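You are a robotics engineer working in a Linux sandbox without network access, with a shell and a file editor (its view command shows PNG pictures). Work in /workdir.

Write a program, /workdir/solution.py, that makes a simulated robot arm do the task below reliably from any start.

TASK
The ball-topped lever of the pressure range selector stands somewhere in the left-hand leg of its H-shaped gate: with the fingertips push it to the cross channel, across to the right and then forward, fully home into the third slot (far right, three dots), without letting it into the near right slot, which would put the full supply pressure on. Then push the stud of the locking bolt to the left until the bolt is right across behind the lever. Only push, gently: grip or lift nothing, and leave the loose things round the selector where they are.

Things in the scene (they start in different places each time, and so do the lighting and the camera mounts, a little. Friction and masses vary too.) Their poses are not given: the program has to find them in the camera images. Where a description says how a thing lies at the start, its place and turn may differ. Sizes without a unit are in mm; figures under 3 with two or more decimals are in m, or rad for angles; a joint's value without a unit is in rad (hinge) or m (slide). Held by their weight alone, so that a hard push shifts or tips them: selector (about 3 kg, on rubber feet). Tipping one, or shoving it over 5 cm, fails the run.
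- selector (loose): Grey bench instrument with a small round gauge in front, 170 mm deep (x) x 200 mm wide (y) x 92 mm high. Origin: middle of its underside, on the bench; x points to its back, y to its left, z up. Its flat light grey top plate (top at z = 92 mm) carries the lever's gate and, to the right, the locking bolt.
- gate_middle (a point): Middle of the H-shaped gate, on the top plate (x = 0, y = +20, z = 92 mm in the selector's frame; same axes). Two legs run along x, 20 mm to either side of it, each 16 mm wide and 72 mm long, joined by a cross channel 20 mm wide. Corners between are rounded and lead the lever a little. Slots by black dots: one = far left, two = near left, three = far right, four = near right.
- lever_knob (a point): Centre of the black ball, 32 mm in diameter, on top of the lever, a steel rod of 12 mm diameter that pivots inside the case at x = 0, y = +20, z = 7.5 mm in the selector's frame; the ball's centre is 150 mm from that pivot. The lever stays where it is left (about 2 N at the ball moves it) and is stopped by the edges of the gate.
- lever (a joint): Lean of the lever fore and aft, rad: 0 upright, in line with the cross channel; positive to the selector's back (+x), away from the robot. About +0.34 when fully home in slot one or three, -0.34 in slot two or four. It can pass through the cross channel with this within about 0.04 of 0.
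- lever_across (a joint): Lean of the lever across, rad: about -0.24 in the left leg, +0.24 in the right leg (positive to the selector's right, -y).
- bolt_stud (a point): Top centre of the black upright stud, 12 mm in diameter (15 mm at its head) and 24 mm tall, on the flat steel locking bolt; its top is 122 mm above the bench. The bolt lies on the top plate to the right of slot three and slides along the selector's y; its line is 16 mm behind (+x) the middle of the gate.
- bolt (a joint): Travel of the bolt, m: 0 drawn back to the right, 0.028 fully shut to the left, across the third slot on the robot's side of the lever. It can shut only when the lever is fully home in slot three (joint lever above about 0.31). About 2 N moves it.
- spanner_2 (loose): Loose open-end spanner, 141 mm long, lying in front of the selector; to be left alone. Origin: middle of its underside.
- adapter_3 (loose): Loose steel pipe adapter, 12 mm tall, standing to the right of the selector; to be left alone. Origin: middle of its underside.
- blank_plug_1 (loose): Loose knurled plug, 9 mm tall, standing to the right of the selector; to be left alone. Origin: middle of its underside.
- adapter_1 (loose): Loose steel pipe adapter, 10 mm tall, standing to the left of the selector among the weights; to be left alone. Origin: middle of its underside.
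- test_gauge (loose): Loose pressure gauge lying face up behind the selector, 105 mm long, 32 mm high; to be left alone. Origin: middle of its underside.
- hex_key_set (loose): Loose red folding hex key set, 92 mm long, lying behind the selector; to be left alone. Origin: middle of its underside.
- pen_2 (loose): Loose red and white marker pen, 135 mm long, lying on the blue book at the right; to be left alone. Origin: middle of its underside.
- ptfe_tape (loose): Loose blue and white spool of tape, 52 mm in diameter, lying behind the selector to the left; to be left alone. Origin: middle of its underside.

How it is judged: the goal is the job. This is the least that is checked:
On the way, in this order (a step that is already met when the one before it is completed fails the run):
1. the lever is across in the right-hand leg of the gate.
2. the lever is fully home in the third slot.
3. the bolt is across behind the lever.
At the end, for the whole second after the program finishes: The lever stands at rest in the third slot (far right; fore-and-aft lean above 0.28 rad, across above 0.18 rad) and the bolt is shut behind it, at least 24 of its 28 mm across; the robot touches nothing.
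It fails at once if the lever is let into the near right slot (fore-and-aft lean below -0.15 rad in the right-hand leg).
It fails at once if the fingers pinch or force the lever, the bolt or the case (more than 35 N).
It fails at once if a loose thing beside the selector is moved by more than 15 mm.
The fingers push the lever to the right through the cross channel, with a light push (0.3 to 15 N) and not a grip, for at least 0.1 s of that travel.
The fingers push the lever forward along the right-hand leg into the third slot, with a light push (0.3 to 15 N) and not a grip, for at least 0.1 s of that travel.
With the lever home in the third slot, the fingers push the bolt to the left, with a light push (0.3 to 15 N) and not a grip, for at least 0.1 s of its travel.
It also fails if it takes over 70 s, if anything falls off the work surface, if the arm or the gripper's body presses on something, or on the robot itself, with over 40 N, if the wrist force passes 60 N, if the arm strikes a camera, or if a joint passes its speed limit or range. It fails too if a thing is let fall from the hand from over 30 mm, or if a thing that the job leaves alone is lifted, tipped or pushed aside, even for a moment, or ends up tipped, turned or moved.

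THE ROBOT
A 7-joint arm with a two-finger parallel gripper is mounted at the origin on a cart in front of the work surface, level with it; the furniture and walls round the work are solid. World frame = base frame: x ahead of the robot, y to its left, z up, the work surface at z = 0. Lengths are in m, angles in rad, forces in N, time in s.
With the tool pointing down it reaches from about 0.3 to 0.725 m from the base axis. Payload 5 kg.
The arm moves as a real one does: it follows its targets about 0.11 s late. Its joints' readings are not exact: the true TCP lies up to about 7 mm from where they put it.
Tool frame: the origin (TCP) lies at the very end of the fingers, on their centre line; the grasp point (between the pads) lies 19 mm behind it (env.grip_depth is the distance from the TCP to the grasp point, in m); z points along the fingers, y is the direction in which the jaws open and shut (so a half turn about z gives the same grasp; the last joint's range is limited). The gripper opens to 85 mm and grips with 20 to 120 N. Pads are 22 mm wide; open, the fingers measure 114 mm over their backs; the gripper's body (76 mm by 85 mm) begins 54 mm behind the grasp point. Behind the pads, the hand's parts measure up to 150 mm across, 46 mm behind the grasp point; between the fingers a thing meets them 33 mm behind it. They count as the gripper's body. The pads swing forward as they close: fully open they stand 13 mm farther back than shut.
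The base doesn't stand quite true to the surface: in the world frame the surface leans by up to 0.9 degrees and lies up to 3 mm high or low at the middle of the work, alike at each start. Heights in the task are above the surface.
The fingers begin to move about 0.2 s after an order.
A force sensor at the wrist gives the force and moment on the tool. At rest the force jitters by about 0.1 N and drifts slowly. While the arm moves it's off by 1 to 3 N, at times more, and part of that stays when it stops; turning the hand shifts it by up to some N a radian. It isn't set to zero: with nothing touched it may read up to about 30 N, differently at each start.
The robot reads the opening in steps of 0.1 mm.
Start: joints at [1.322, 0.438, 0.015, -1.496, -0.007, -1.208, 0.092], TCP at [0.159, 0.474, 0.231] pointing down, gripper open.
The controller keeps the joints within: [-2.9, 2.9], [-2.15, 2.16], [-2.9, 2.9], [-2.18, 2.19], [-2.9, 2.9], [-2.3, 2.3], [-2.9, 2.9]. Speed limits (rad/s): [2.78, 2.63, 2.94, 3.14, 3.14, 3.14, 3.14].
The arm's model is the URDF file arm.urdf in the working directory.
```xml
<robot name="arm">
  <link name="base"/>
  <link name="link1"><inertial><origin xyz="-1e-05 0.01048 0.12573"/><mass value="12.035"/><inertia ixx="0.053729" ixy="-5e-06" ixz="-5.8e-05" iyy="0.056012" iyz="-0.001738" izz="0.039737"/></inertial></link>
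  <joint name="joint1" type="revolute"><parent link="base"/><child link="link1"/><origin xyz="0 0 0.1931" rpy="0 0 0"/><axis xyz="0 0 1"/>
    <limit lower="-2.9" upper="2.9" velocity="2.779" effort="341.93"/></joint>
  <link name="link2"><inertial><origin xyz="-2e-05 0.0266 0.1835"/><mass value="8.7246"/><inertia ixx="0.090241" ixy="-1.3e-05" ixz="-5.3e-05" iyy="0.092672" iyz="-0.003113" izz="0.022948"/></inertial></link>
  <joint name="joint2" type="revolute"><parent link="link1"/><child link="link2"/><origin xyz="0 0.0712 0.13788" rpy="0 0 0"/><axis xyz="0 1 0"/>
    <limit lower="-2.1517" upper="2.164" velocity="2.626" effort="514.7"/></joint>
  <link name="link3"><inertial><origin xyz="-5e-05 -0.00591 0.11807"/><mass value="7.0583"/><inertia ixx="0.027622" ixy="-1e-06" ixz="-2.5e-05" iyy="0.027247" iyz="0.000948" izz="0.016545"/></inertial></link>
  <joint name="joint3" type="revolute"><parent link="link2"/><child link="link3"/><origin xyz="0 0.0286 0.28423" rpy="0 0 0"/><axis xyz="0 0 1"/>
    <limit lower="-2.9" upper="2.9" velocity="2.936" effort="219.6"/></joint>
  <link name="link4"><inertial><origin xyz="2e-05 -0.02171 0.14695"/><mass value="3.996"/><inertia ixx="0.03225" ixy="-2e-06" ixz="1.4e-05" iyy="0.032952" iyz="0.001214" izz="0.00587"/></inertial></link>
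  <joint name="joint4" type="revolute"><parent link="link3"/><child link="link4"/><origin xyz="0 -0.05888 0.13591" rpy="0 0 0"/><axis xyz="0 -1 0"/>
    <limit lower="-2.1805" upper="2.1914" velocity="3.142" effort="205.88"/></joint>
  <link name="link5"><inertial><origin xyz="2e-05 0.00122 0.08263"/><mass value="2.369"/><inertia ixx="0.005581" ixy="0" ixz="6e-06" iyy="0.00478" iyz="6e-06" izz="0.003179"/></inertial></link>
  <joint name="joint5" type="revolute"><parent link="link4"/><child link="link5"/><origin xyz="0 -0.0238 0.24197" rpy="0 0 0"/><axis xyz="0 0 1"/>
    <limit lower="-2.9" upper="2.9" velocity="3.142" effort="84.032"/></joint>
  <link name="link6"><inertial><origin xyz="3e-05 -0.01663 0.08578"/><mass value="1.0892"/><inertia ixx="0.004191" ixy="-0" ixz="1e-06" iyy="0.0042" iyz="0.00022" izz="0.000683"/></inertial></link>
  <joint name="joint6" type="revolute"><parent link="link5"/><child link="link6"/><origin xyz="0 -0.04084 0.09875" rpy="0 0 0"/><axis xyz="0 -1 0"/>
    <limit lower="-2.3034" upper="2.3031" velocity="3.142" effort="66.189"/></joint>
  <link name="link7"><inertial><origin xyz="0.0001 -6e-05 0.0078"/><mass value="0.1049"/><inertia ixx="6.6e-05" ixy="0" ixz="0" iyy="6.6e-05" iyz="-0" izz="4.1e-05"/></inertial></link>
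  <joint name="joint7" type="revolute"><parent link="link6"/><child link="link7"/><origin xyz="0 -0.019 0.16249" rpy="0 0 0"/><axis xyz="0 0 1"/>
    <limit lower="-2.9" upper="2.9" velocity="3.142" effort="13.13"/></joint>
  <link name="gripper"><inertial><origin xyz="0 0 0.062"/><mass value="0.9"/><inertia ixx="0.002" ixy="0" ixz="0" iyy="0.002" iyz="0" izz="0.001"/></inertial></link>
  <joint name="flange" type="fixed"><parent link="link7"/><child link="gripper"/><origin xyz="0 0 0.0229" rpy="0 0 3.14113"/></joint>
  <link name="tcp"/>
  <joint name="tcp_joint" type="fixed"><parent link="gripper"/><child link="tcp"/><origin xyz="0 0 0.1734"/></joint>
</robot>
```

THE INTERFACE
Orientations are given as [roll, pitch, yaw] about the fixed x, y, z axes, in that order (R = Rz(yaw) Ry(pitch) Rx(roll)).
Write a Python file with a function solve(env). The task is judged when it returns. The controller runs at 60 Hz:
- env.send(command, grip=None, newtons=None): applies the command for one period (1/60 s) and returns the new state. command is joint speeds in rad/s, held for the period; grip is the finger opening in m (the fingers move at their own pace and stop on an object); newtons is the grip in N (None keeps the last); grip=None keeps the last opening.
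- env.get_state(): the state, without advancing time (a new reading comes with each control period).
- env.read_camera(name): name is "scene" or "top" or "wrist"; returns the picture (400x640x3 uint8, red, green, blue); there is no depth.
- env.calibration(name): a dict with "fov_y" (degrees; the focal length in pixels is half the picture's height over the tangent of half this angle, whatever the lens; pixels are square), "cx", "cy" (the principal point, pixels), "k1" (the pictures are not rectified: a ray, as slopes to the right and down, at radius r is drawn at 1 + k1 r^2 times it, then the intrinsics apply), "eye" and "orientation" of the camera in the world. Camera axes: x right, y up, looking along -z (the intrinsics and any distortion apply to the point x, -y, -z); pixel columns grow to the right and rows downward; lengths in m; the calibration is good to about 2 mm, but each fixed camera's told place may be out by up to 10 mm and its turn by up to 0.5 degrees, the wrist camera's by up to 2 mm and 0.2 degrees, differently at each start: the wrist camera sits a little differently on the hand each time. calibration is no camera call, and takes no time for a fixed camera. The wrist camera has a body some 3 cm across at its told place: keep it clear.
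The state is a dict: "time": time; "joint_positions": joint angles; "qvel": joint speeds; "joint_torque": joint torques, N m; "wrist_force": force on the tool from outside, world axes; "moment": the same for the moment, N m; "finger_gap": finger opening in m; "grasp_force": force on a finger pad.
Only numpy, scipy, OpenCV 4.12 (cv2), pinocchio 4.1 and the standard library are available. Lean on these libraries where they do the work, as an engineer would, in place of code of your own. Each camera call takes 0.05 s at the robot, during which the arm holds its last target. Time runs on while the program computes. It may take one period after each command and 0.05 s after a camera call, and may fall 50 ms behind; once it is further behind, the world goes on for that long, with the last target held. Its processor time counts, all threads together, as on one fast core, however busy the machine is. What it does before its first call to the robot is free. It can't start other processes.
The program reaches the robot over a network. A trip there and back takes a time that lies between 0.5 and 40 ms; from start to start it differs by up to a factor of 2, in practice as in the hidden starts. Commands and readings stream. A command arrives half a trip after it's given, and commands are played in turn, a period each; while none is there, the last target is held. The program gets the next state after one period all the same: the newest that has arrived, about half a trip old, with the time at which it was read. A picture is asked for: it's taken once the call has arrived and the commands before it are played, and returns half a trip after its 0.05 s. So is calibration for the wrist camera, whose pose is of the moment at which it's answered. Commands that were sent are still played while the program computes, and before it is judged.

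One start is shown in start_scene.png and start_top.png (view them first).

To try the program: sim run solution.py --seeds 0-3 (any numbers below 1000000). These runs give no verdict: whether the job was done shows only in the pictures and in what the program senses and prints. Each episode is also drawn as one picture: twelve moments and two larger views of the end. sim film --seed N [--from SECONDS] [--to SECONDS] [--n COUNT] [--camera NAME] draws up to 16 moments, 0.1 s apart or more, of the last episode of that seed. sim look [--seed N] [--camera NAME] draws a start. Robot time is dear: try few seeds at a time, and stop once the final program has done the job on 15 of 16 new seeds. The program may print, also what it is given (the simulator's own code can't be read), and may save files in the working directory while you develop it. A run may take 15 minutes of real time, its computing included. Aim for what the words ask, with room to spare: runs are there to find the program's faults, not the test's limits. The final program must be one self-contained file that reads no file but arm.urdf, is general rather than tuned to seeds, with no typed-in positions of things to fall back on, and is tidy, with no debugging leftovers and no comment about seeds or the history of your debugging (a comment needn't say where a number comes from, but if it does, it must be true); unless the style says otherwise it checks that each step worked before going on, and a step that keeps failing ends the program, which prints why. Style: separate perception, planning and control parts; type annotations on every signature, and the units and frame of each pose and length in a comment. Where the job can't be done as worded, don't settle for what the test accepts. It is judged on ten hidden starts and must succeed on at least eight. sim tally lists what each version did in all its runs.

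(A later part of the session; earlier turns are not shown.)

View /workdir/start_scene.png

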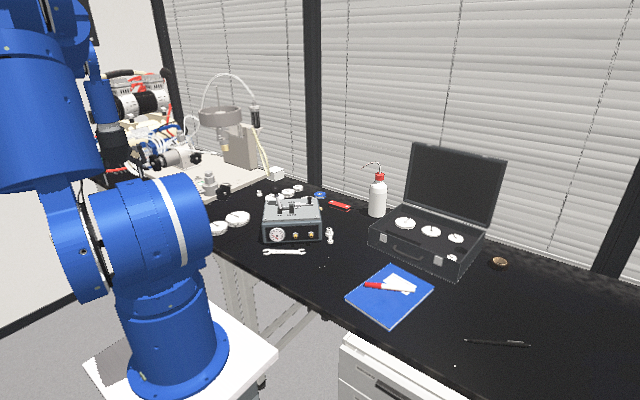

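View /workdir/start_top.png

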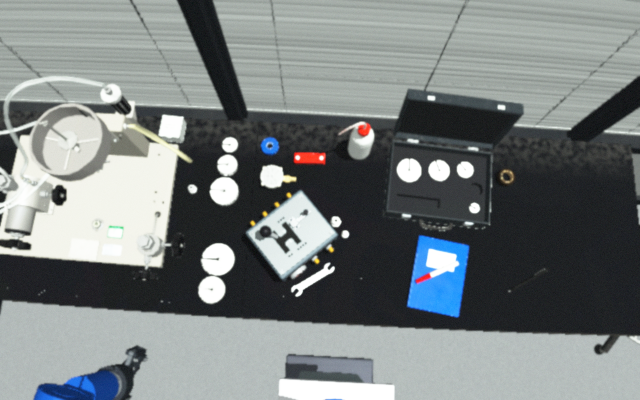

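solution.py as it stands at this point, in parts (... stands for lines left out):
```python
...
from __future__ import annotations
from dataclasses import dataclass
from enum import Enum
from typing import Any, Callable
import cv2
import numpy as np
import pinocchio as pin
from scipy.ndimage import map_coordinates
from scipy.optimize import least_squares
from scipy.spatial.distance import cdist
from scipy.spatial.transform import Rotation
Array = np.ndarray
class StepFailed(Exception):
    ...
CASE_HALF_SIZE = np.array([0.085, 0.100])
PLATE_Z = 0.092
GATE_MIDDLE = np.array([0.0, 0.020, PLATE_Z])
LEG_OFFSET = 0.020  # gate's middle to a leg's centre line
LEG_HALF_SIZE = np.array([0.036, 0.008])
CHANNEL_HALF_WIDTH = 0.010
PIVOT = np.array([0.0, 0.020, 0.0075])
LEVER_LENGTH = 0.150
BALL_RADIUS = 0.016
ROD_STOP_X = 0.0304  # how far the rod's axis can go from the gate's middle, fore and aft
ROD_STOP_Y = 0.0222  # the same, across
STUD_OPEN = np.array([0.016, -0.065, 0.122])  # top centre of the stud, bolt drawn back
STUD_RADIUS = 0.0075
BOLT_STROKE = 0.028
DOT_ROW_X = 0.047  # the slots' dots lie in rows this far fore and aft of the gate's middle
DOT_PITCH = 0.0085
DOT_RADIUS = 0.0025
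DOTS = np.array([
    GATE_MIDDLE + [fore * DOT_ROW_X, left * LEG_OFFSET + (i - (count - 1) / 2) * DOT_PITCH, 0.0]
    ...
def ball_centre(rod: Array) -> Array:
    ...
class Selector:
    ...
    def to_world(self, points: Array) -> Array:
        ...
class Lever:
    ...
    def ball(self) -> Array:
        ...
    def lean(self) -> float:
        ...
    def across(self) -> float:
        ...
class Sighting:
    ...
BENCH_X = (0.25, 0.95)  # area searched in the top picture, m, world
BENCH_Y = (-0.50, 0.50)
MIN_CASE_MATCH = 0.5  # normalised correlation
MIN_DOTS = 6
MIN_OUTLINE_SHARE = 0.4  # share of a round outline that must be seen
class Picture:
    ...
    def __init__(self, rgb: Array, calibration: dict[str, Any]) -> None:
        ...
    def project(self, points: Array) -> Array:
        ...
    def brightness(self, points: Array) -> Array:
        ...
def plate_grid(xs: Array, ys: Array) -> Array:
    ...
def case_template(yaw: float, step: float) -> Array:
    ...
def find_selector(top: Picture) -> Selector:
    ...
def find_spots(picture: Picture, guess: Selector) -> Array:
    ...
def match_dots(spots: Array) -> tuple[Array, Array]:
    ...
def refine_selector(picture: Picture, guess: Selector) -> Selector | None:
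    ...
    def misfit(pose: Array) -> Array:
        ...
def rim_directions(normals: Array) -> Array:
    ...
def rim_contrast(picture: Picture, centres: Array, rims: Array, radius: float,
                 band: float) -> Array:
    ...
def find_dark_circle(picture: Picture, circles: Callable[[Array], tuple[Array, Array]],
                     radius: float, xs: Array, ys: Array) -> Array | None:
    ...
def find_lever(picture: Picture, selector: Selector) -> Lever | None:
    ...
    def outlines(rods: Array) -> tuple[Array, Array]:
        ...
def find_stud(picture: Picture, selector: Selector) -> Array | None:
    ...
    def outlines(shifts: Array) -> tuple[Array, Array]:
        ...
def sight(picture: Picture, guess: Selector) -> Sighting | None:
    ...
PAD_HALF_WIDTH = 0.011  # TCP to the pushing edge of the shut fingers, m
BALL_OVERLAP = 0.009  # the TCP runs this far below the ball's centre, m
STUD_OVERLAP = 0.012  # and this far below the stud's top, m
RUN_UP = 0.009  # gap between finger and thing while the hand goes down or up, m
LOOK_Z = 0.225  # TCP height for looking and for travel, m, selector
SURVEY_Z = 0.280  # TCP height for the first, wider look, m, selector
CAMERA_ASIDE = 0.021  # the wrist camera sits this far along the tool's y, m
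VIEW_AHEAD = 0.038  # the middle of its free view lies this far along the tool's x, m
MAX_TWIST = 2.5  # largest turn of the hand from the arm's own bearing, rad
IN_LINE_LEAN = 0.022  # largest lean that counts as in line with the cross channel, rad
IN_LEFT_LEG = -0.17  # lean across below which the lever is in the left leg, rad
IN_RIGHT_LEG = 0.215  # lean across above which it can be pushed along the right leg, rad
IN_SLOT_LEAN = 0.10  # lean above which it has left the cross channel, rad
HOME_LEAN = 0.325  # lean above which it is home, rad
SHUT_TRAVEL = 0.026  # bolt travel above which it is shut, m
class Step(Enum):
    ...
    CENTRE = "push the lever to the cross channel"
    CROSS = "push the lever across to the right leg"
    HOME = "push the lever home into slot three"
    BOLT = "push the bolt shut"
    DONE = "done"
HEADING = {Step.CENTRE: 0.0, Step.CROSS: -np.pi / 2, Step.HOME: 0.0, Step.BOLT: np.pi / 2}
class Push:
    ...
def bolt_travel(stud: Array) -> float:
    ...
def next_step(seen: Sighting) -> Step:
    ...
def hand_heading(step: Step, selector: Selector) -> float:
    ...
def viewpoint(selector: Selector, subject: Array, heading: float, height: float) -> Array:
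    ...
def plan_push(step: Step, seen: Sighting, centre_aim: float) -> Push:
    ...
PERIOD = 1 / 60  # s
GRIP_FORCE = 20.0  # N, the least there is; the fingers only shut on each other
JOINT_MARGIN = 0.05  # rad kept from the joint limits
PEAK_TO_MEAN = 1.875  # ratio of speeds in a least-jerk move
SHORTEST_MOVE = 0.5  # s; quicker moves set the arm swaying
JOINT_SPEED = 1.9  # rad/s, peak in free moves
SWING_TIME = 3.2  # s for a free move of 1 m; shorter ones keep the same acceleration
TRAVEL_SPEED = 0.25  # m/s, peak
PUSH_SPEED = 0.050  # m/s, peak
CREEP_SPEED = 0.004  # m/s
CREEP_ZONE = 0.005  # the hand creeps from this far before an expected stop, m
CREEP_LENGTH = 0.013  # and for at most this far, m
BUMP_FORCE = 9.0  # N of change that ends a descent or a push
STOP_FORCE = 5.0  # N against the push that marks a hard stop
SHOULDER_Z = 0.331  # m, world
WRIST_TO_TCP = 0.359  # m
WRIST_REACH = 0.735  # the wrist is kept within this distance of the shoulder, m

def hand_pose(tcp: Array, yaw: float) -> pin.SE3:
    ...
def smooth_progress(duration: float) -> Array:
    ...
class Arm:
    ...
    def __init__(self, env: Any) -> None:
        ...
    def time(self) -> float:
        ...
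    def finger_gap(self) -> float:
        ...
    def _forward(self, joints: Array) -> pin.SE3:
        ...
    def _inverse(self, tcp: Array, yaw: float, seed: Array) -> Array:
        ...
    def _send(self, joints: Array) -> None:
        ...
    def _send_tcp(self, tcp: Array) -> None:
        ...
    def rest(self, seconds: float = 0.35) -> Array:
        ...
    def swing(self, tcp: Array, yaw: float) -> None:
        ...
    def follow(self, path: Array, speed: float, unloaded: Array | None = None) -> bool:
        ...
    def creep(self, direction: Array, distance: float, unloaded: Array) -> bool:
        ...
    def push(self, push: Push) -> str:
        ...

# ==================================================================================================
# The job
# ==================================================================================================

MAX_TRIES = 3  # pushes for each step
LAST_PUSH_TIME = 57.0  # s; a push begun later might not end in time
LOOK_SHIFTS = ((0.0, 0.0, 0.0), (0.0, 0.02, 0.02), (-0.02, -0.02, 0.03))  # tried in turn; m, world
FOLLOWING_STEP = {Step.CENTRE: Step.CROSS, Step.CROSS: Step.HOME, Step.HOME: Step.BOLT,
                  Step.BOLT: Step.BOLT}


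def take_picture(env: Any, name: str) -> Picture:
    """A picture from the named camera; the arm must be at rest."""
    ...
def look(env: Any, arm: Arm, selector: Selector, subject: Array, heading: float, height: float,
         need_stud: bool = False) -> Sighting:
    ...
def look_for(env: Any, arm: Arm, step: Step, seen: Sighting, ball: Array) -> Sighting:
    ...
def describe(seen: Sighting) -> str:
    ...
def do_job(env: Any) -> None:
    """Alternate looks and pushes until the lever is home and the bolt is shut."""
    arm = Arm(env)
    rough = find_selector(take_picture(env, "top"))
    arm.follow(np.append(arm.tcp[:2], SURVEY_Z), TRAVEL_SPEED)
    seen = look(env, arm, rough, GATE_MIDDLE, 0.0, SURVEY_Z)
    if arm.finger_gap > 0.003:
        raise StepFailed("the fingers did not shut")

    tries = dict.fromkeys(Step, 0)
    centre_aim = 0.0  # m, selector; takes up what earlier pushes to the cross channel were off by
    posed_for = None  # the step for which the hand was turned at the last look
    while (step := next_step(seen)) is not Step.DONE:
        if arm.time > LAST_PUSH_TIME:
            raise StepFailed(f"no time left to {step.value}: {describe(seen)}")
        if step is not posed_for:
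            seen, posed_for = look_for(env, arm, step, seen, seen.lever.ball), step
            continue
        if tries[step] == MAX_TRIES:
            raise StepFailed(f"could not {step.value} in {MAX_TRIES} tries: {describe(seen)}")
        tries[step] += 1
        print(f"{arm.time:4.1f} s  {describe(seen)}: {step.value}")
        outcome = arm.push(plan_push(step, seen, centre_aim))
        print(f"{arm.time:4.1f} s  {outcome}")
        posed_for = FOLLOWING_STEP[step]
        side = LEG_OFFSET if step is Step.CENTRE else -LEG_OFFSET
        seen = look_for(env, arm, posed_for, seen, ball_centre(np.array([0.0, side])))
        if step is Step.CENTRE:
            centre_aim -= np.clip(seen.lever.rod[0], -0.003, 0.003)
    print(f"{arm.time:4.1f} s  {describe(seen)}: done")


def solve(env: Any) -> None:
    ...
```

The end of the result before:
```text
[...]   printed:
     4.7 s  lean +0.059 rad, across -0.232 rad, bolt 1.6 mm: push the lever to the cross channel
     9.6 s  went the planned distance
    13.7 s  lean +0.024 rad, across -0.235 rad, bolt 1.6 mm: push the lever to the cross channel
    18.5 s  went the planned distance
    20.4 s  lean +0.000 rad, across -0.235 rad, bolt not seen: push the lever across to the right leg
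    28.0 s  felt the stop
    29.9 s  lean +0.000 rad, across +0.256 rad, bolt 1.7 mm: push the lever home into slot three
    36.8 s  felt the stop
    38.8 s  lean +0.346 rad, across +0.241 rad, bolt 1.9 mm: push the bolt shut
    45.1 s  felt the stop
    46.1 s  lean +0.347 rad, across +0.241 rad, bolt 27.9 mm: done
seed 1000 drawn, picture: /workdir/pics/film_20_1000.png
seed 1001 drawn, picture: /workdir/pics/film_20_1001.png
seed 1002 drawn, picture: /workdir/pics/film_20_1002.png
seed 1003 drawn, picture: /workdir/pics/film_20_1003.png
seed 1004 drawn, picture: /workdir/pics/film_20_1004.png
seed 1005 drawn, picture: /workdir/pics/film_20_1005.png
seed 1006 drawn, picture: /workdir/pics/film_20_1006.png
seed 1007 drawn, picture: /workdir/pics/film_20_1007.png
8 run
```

```bash
cd /workdir; python - <<'E'
s=open('solution.py').read()
def r(a,b):
    global s
    assert a in s,a
    s=s.replace(a,b)
r('''            seen, posed_for = look_for(env, arm, step, seen, seen.lever.ball), step
            continue
''','''            # The step stands unless the new view really disagrees, so a borderline reading
            # cannot keep the hand turning to and fro.
            ball = seen.lever.ball
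            seen, posed_for = look_for(env, arm, step, seen, ball), step
            if np.linalg.norm(seen.lever.ball - ball) > VIEWS_AGREE:
                continue
''')
r('''        if step is Step.CENTRE:
            centre_aim -= np.clip(seen.lever.rod[0], -0.003, 0.003)
''','''        if step is Step.CENTRE and abs(seen.lever.rod[0]) < MAX_AIM_ERROR:
            centre_aim -= seen.lever.rod[0]
''')
r("LOOK_SHIFTS =","VIEWS_AGREE = 0.002  # m between two sightings of the ball\nMAX_AIM_ERROR = 0.005  # m at the plate; a larger miss is not put down to the camera's mounting\nLOOK_SHIFTS =")
r("CREEP_ZONE = 0.005","CREEP_ZONE = 0.006"); r("CREEP_LENGTH = 0.013","CREEP_LENGTH = 0.014")
open('solution.py','w').write(s)
E
sim run solution.py --seeds 1000,1006
```

```text
seed 1000: ran (33.65 s, 0.45 s of it while the program computed)
  peaks (forces smoothed over 0.04 s; joint_speed as a share of its limit): {'wrist_N': 11.37, 'joint_speed': 0.59}
  printed:
     5.5 s  lean +0.022 rad, across -0.245 rad, bolt not seen: push the lever across to the right leg
    13.5 s  felt the stop
    15.3 s  lean +0.020 rad, across +0.257 rad, bolt 0.9 mm: push the lever home into slot three
    22.6 s  felt the stop
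    24.6 s  lean +0.347 rad, across +0.240 rad, bolt 1.0 mm: push the bolt shut
    31.2 s  felt the stop
    32.1 s  lean +0.346 rad, across +0.241 rad, bolt 28.0 mm: done
seed 1006: ran (48.8 s, 0.47 s of it while the program computed)
  peaks (forces smoothed over 0.04 s; joint_speed as a share of its limit): {'wrist_N': 9.19, 'joint_speed': 0.59}
  printed:
     4.6 s  lean +0.188 rad, across -0.241 rad, bolt 1.4 mm: push the lever to the cross channel
    10.2 s  went the planned distance
    14.3 s  lean +0.021 rad, across -0.248 rad, bolt 1.4 mm: push the lever to the cross channel
    19.1 s  went the planned distance
    21.0 s  lean -0.001 rad, across -0.250 rad, bolt not seen: push the lever across to the right leg
    29.1 s  felt the stop
    31.0 s  lean -0.001 rad, across +0.255 rad, bolt 1.4 mm: push the lever home into slot three
    37.9 s  felt the stop
    39.9 s  lean +0.346 rad, across +0.241 rad, bolt 1.4 mm: push the bolt shut
    46.4 s  felt the stop
    47.3 s  lean +0.345 rad, across +0.240 rad, bolt 27.9 mm: done
seed 1000 drawn, picture: /workdir/pics/film_22_1000.png
seed 1006 drawn, picture: /workdir/pics/film_22_1006.png
2 run
```

```bash
cd /workdir; sed -i 's/^CREEP_SPEED = 0.004/CREEP_SPEED = 0.003/' solution.py; sim run solution.py --seeds 2000-2007 > dev/a.txt; grep -v picture dev/a.txt | sed 's/peaks (.*)://' | grep -v -e printed -e 'planned dist' -e 'felt the stop'
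```

```text
seed 2000: ran (45.71 s, 0.8 s of it while the program computed)
   {'wrist_N': 8.16, 'joint_speed': 0.59}
     4.6 s  lean +0.096 rad, across -0.243 rad, bolt 3.4 mm: push the lever to the cross channel
    11.6 s  lean +0.016 rad, across -0.247 rad, bolt not seen: push the lever across to the right leg
    22.2 s  lean +0.017 rad, across +0.253 rad, bolt 3.6 mm: push the lever home into slot three
    33.2 s  lean +0.346 rad, across +0.239 rad, bolt 3.1 mm: push the bolt shut
    44.2 s  lean +0.347 rad, across +0.242 rad, bolt 27.6 mm: done
seed 2001: ran (42.68 s, 0.53 s of it while the program computed)
   {'wrist_N': 7.71, 'joint_speed': 0.59}
     4.6 s  lean -0.037 rad, across -0.238 rad, bolt 3.6 mm: push the lever to the cross channel
    10.9 s  lean +0.004 rad, across -0.240 rad, bolt not seen: push the lever across to the right leg
    22.1 s  lean +0.012 rad, across +0.258 rad, bolt 3.9 mm: push the lever home into slot three
    32.5 s  lean +0.347 rad, across +0.244 rad, bolt 3.9 mm: push the bolt shut
    41.2 s  lean +0.348 rad, across +0.244 rad, bolt 28.1 mm: done
seed 2002: ran (41.57 s, 0.66 s of it while the program computed)
   {'wrist_N': 8.7, 'joint_speed': 0.59}
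     4.9 s  lean +0.123 rad, across -0.244 rad, bolt 1.0 mm: push the lever to the cross channel
    12.1 s  lean +0.017 rad, across -0.246 rad, bolt not seen: push the lever across to the right leg
    22.5 s  lean +0.018 rad, across +0.255 rad, bolt 1.2 mm: push the lever home into slot three
    32.0 s  lean +0.348 rad, across +0.241 rad, bolt 1.0 mm: push the bolt shut
    40.0 s  lean +0.348 rad, across +0.241 rad, bolt 28.0 mm: done
seed 2003: ran (43.83 s, 0.44 s of it while the program computed)
   {'wrist_N': 8.85, 'joint_speed': 0.59}
     4.5 s  lean +0.303 rad, across -0.241 rad, bolt 0.3 mm: push the lever to the cross channel
    12.8 s  lean +0.007 rad, across -0.246 rad, bolt not seen: push the lever across to the right leg
    23.6 s  lean +0.018 rad, across +0.258 rad, bolt 0.4 mm: push the lever home into slot three
    33.9 s  lean +0.348 rad, across +0.245 rad, bolt 0.4 mm: push the bolt shut
    42.3 s  lean +0.348 rad, across +0.245 rad, bolt 27.6 mm: done
seed 2004: ran (41.25 s, 0.61 s of it while the program computed)
   {'wrist_N': 8.26, 'joint_speed': 0.59}
     4.6 s  lean +0.035 rad, across -0.245 rad, bolt 2.1 mm: push the lever to the cross channel
    11.3 s  lean +0.014 rad, across -0.250 rad, bolt not seen: push the lever across to the right leg
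    21.7 s  lean +0.014 rad, across +0.257 rad, bolt 2.3 mm: push the lever home into slot three
    31.5 s  lean +0.347 rad, across +0.239 rad, bolt 2.1 mm: push the bolt shut
    39.7 s  lean +0.347 rad, across +0.240 rad, bolt 28.1 mm: done
seed 2005: ran (41.83 s, 0.71 s of it while the program computed)
   {'wrist_N': 8.45, 'joint_speed': 0.59}
     4.6 s  lean -0.295 rad, across -0.237 rad, bolt 1.8 mm: push the lever to the cross channel
    12.4 s  lean +0.014 rad, across -0.240 rad, bolt not seen: push the lever across to the right leg
    22.8 s  lean +0.014 rad, across +0.257 rad, bolt 2.1 mm: push the lever home into slot three
    32.4 s  lean +0.346 rad, across +0.244 rad, bolt 1.9 mm: push the bolt shut
    40.3 s  lean +0.346 rad, across +0.244 rad, bolt 28.2 mm: done
seed 2006: ran (42.35 s, 0.57 s of it while the program computed)
   {'wrist_N': 8.81, 'joint_speed': 0.59}
     4.7 s  lean -0.122 rad, across -0.232 rad, bolt 0.4 mm: push the lever to the cross channel
    11.5 s  lean +0.001 rad, across -0.231 rad, bolt not seen: push the lever across to the right leg
    21.8 s  lean +0.003 rad, across +0.256 rad, bolt 0.6 mm: push the lever home into slot three
    32.0 s  lean +0.349 rad, across +0.241 rad, bolt 0.1 mm: push the bolt shut
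    40.8 s  lean +0.349 rad, across +0.241 rad, bolt 28.3 mm: done
seed 2007: ran (41.85 s, 0.6 s of it while the program computed)
   {'wrist_N': 9.19, 'joint_speed': 0.59}
     4.6 s  lean -0.126 rad, across -0.239 rad, bolt 2.7 mm: push the lever to the cross channel
    11.2 s  lean +0.003 rad, across -0.239 rad, bolt not seen: push the lever across to the right leg
    21.7 s  lean +0.003 rad, across +0.255 rad, bolt 3.0 mm: push the lever home into slot three
    31.9 s  lean +0.346 rad, across +0.243 rad, bolt 2.4 mm: push the bolt shut
    40.3 s  lean +0.345 rad, across +0.243 rad, bolt 28.0 mm: done
8 run
```

```bash
cd /workdir; sim run solution.py --seeds 2008-2015 > dev/b.txt; grep -v picture dev/b.txt | sed 's/peaks (.*)://' | grep -v -e printed -e 'planned dist' -e 'felt the stop'; echo; cat dev/a.txt dev/b.txt | grep -E 'felt|went|blocked|met some' | cut -c12- | sort | uniq -c; sim tally solution.py
python - <<'E'
import cv2,glob,numpy as np
ims=[cv2.resize(cv2.imread(glob.glob(f'pics/film_*_{s}.png')[0])[675:,:600],(480,366)) for s in range(2000,2016)]
cv2.imwrite('m.png',np.vstack([np.hstack(ims[i:i+4]) for i in range(0,16,4)]))
E
grep -A14 'seed 2000: ran' dev/a.txt
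```

View /workdir/m.png

```text
seed 2008: ran (42.89 s, 0.59 s of it while the program computed)
   {'wrist_N': 8.68, 'joint_speed': 0.59}
     4.8 s  lean -0.149 rad, across -0.236 rad, bolt 2.2 mm: push the lever to the cross channel
    11.6 s  lean +0.000 rad, across -0.237 rad, bolt not seen: push the lever across to the right leg
    22.6 s  lean -0.003 rad, across +0.253 rad, bolt 2.3 mm: push the lever home into slot three
    32.8 s  lean +0.345 rad, across +0.240 rad, bolt 2.1 mm: push the bolt shut
    41.4 s  lean +0.345 rad, across +0.240 rad, bolt 27.8 mm: done
seed 2009: ran (42.9 s, 0.61 s of it while the program computed)
   {'wrist_N': 9.63, 'joint_speed': 0.59}
     4.5 s  lean -0.096 rad, across -0.245 rad, bolt 2.6 mm: push the lever to the cross channel
    11.0 s  lean -0.001 rad, across -0.245 rad, bolt not seen: push the lever across to the right leg
    22.1 s  lean -0.001 rad, across +0.255 rad, bolt 2.7 mm: push the lever home into slot three
    32.6 s  lean +0.345 rad, across +0.239 rad, bolt 2.6 mm: push the bolt shut
    41.4 s  lean +0.346 rad, across +0.239 rad, bolt 28.1 mm: done
seed 2010: ran (43.04 s, 0.58 s of it while the program computed)
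   {'wrist_N': 10.02, 'joint_speed': 0.59}
     4.5 s  lean +0.224 rad, across -0.238 rad, bolt 2.7 mm: push the lever to the cross channel
    12.4 s  lean +0.008 rad, across -0.244 rad, bolt not seen: push the lever across to the right leg
    23.2 s  lean +0.008 rad, across +0.257 rad, bolt 2.7 mm: push the lever home into slot three
    33.3 s  lean +0.347 rad, across +0.241 rad, bolt 2.3 mm: push the bolt shut
    41.6 s  lean +0.346 rad, across +0.241 rad, bolt 27.4 mm: done
seed 2011: ran (40.23 s, 0.47 s of it while the program computed)
   {'wrist_N': 8.64, 'joint_speed': 0.59}
     4.4 s  lean +0.102 rad, across -0.241 rad, bolt 2.3 mm: push the lever to the cross channel
    11.5 s  lean +0.020 rad, across -0.245 rad, bolt not seen: push the lever across to the right leg
    21.7 s  lean +0.022 rad, across +0.255 rad, bolt 2.4 mm: push the lever home into slot three
    31.3 s  lean +0.346 rad, across +0.240 rad, bolt 2.3 mm: push the bolt shut
    38.8 s  lean +0.345 rad, across +0.239 rad, bolt 27.7 mm: done
seed 2012: ran (43.08 s, 0.48 s of it while the program computed)
   {'wrist_N': 8.98, 'joint_speed': 0.59}
     4.6 s  lean +0.215 rad, across -0.233 rad, bolt 1.0 mm: push the lever to the cross channel
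    12.3 s  lean +0.007 rad, across -0.244 rad, bolt not seen: push the lever across to the right leg
    22.9 s  lean +0.008 rad, across +0.257 rad, bolt 1.1 mm: push the lever home into slot three
    33.0 s  lean +0.347 rad, across +0.242 rad, bolt 1.3 mm: push the bolt shut
    41.6 s  lean +0.348 rad, across +0.242 rad, bolt 27.6 mm: done
seed 2013: ran (41.08 s, 0.51 s of it while the program computed)
   {'wrist_N': 10.78, 'joint_speed': 0.59}
     4.5 s  lean +0.215 rad, across -0.238 rad, bolt 1.9 mm: push the lever to the cross channel
    12.3 s  lean +0.020 rad, across -0.250 rad, bolt not seen: push the lever across to the right leg
    22.5 s  lean +0.020 rad, across +0.255 rad, bolt 2.4 mm: push the lever home into slot three
    31.9 s  lean +0.347 rad, across +0.241 rad, bolt 2.2 mm: push the bolt shut
    39.6 s  lean +0.346 rad, across +0.241 rad, bolt 28.1 mm: done
seed 2014: ran (42.28 s, 0.45 s of it while the program computed)
   {'wrist_N': 8.43, 'joint_speed': 0.59}
     4.7 s  lean +0.186 rad, across -0.229 rad, bolt 2.3 mm: push the lever to the cross channel
    12.3 s  lean +0.013 rad, across -0.235 rad, bolt not seen: push the lever across to the right leg
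    22.5 s  lean +0.011 rad, across +0.256 rad, bolt 2.4 mm: push the lever home into slot three
    32.5 s  lean +0.346 rad, across +0.240 rad, bolt 2.1 mm: push the bolt shut
    40.8 s  lean +0.346 rad, across +0.240 rad, bolt 27.6 mm: done
seed 2015: ran (42.89 s, 0.52 s of it while the program computed)
   {'wrist_N': 8.16, 'joint_speed': 0.59}
     4.7 s  lean -0.204 rad, across -0.242 rad, bolt 2.0 mm: push the lever to the cross channel
    11.9 s  lean +0.003 rad, across -0.244 rad, bolt not seen: push the lever across to the right leg
    22.9 s  lean +0.000 rad, across +0.258 rad, bolt 2.2 mm: push the lever home into slot three
    33.2 s  lean +0.347 rad, across +0.244 rad, bolt 2.1 mm: push the bolt shut
    41.4 s  lean +0.346 rad, across +0.244 rad, bolt 27.6 mm: done
8 run

     48  felt the stop
     16  went the planned distance
version 1, dev/p0.py: 1 runs, on seeds 0; peak wrist force 0 N, highest fall 0 mm, largest shift of a thing to be left alone 0 mm
version 2, dev/p1.py: 1 runs, on seeds 4; peak wrist force 1 N, highest fall 0 mm, largest shift of a thing to be left alone 0 mm
version 3, dev/logged.py: 2 runs, on seeds 0-1; peak wrist force 9 N, highest fall 0 mm, largest shift of a thing to be left alone 0 mm
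version 4, dev/back.py: 2 runs, on seeds 1-2; peak wrist force 13 N, highest fall 0 mm, largest shift of a thing to be left alone 0 mm
version 5, dev/logged.py: 4 runs, on seeds 25,27,40,44; peak wrist force 10 N, highest fall 0 mm, largest shift of a thing to be left alone 0 mm
version 6, dev/forced.py: 2 runs, on seeds 6,9; peak wrist force 8 N, highest fall 0 mm, largest shift of a thing to be left alone 0 mm
version 7, solution.py: 8 runs, on seeds 1000-1007; peak wrist force 10 N, highest fall 0 mm, largest shift of a thing to be left alone 0 mm
version 8, solution.py: 2 runs, on seeds 1000,1006; peak wrist force 11 N, highest fall 0 mm, largest shift of a thing to be left alone 0 mm
version 9, solution.py as it stands: 16 runs, on seeds 2000-2015; peak wrist force 11 N, highest fall 0 mm, largest shift of a thing to be left alone 0 mm
seed 2000: ran (45.71 s, 0.8 s of it while the program computed)
  peaks (forces smoothed over 0.04 s; joint_speed as a share of its limit): {'wrist_N': 8.16, 'joint_speed': 0.59}
  printed:
     4.6 s  lean +0.096 rad, across -0.243 rad, bolt 3.4 mm: push the lever to the cross channel
     9.7 s  went the planned distance
    11.6 s  lean +0.016 rad, across -0.247 rad, bolt not seen: push the lever across to the right leg
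    20.4 s  felt the stop
    22.2 s  lean +0.017 rad, across +0.253 rad, bolt 3.6 mm: push the lever home into slot three
    30.2 s  felt the stop
    33.2 s  lean +0.346 rad, across +0.239 rad, bolt 3.1 mm: push the bolt shut
    40.8 s  felt the stop
    44.2 s  lean +0.347 rad, across +0.242 rad, bolt 27.6 mm: done
seed 2001: ran (42.68 s, 0.53 s of it while the program computed)
  peaks (forces smoothed over 0.04 s; joint_speed as a share of its limit): {'wrist_N': 7.71, 'joint_speed': 0.59}
  printed:
```

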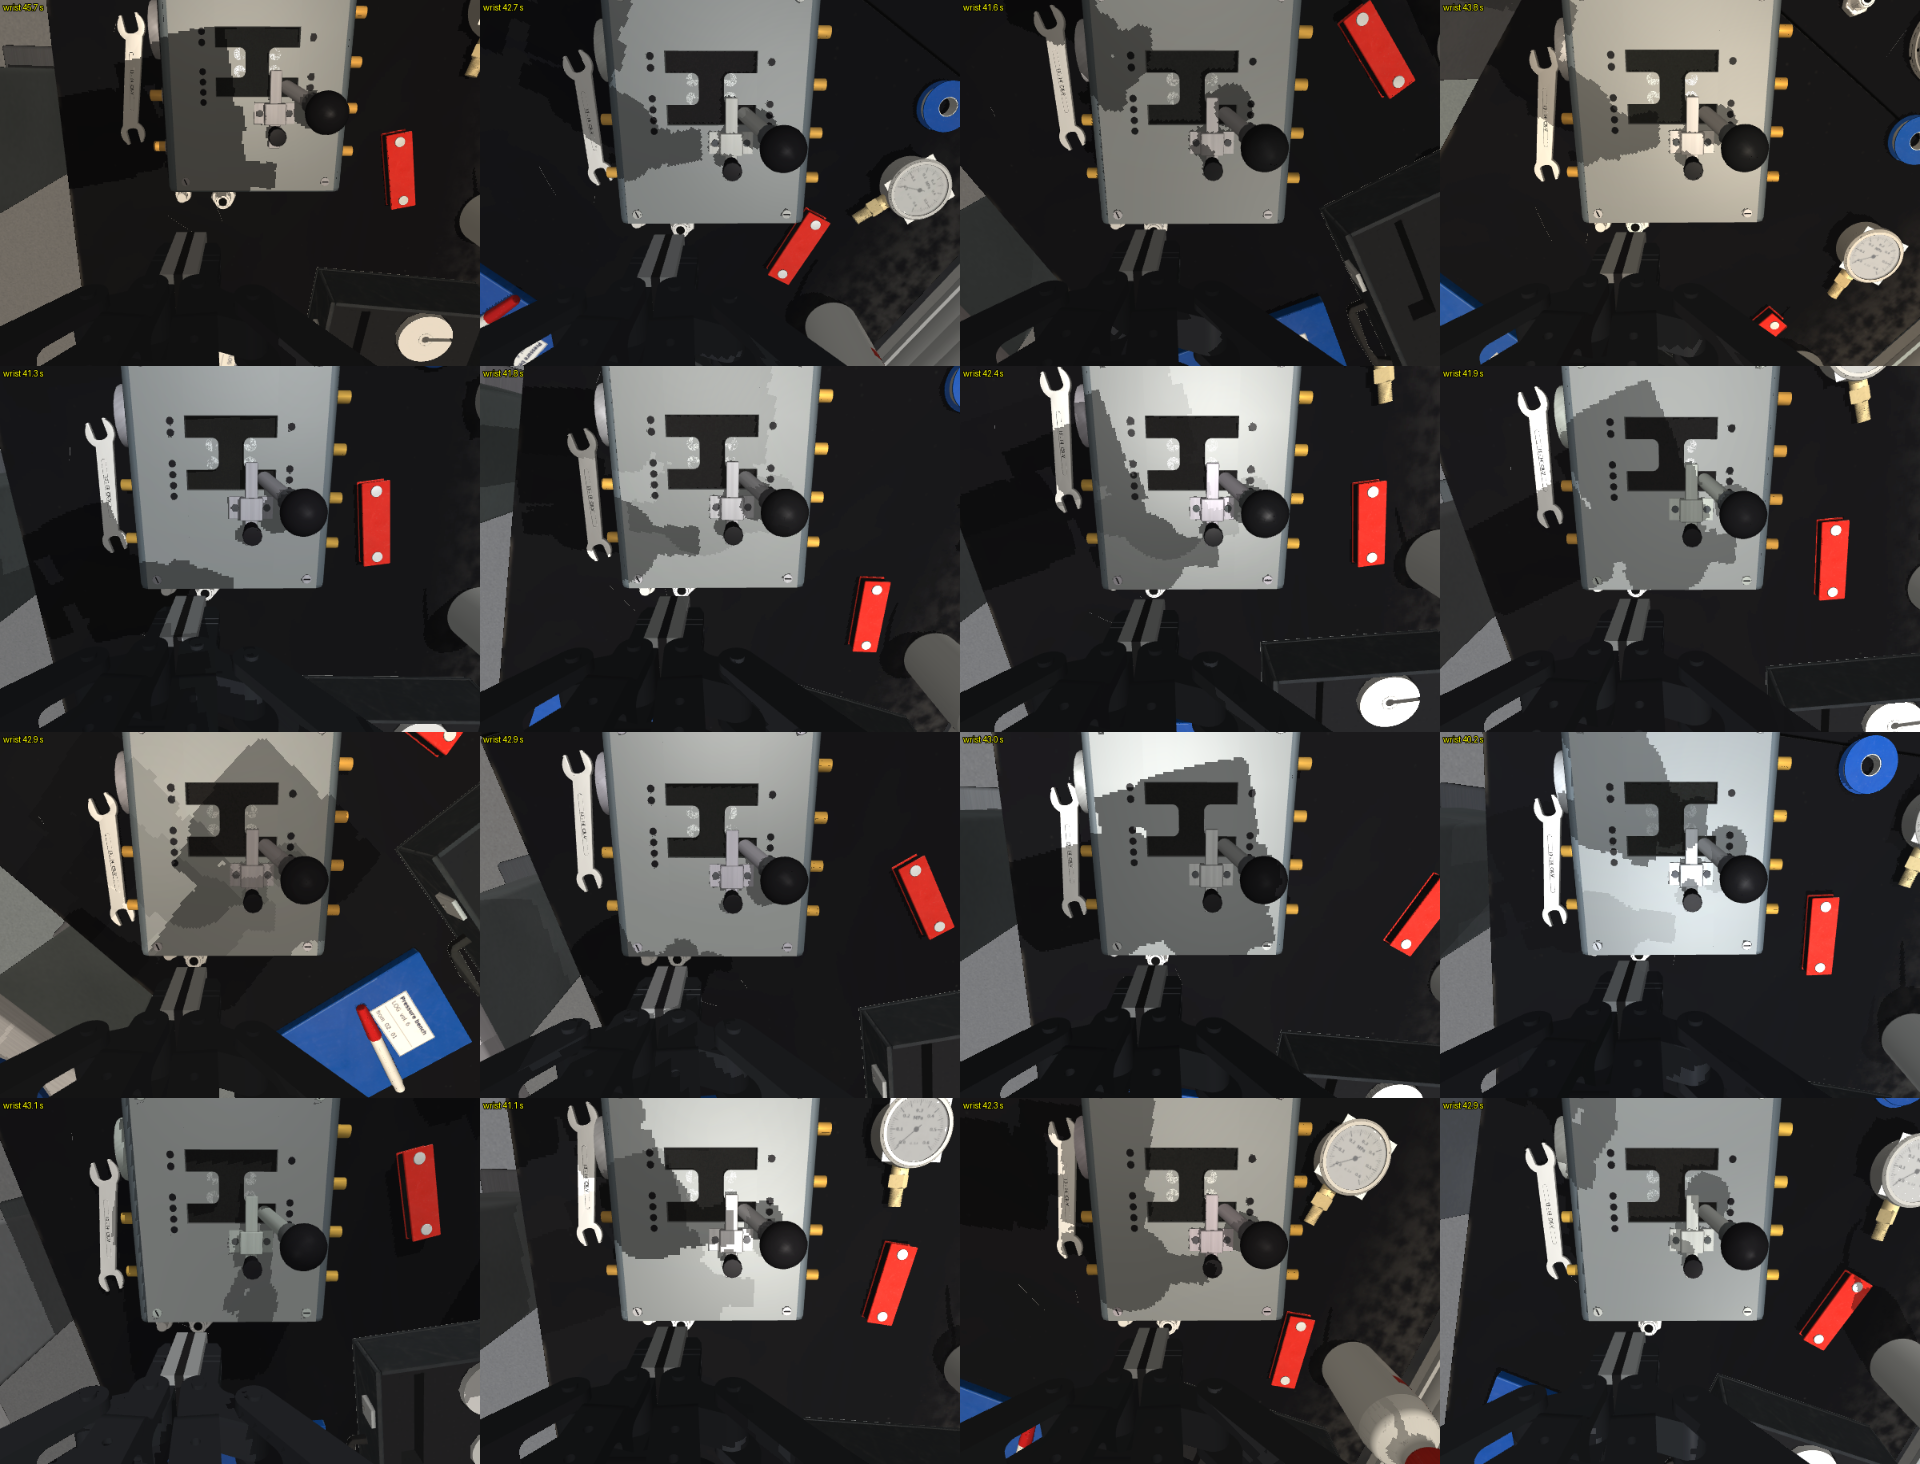

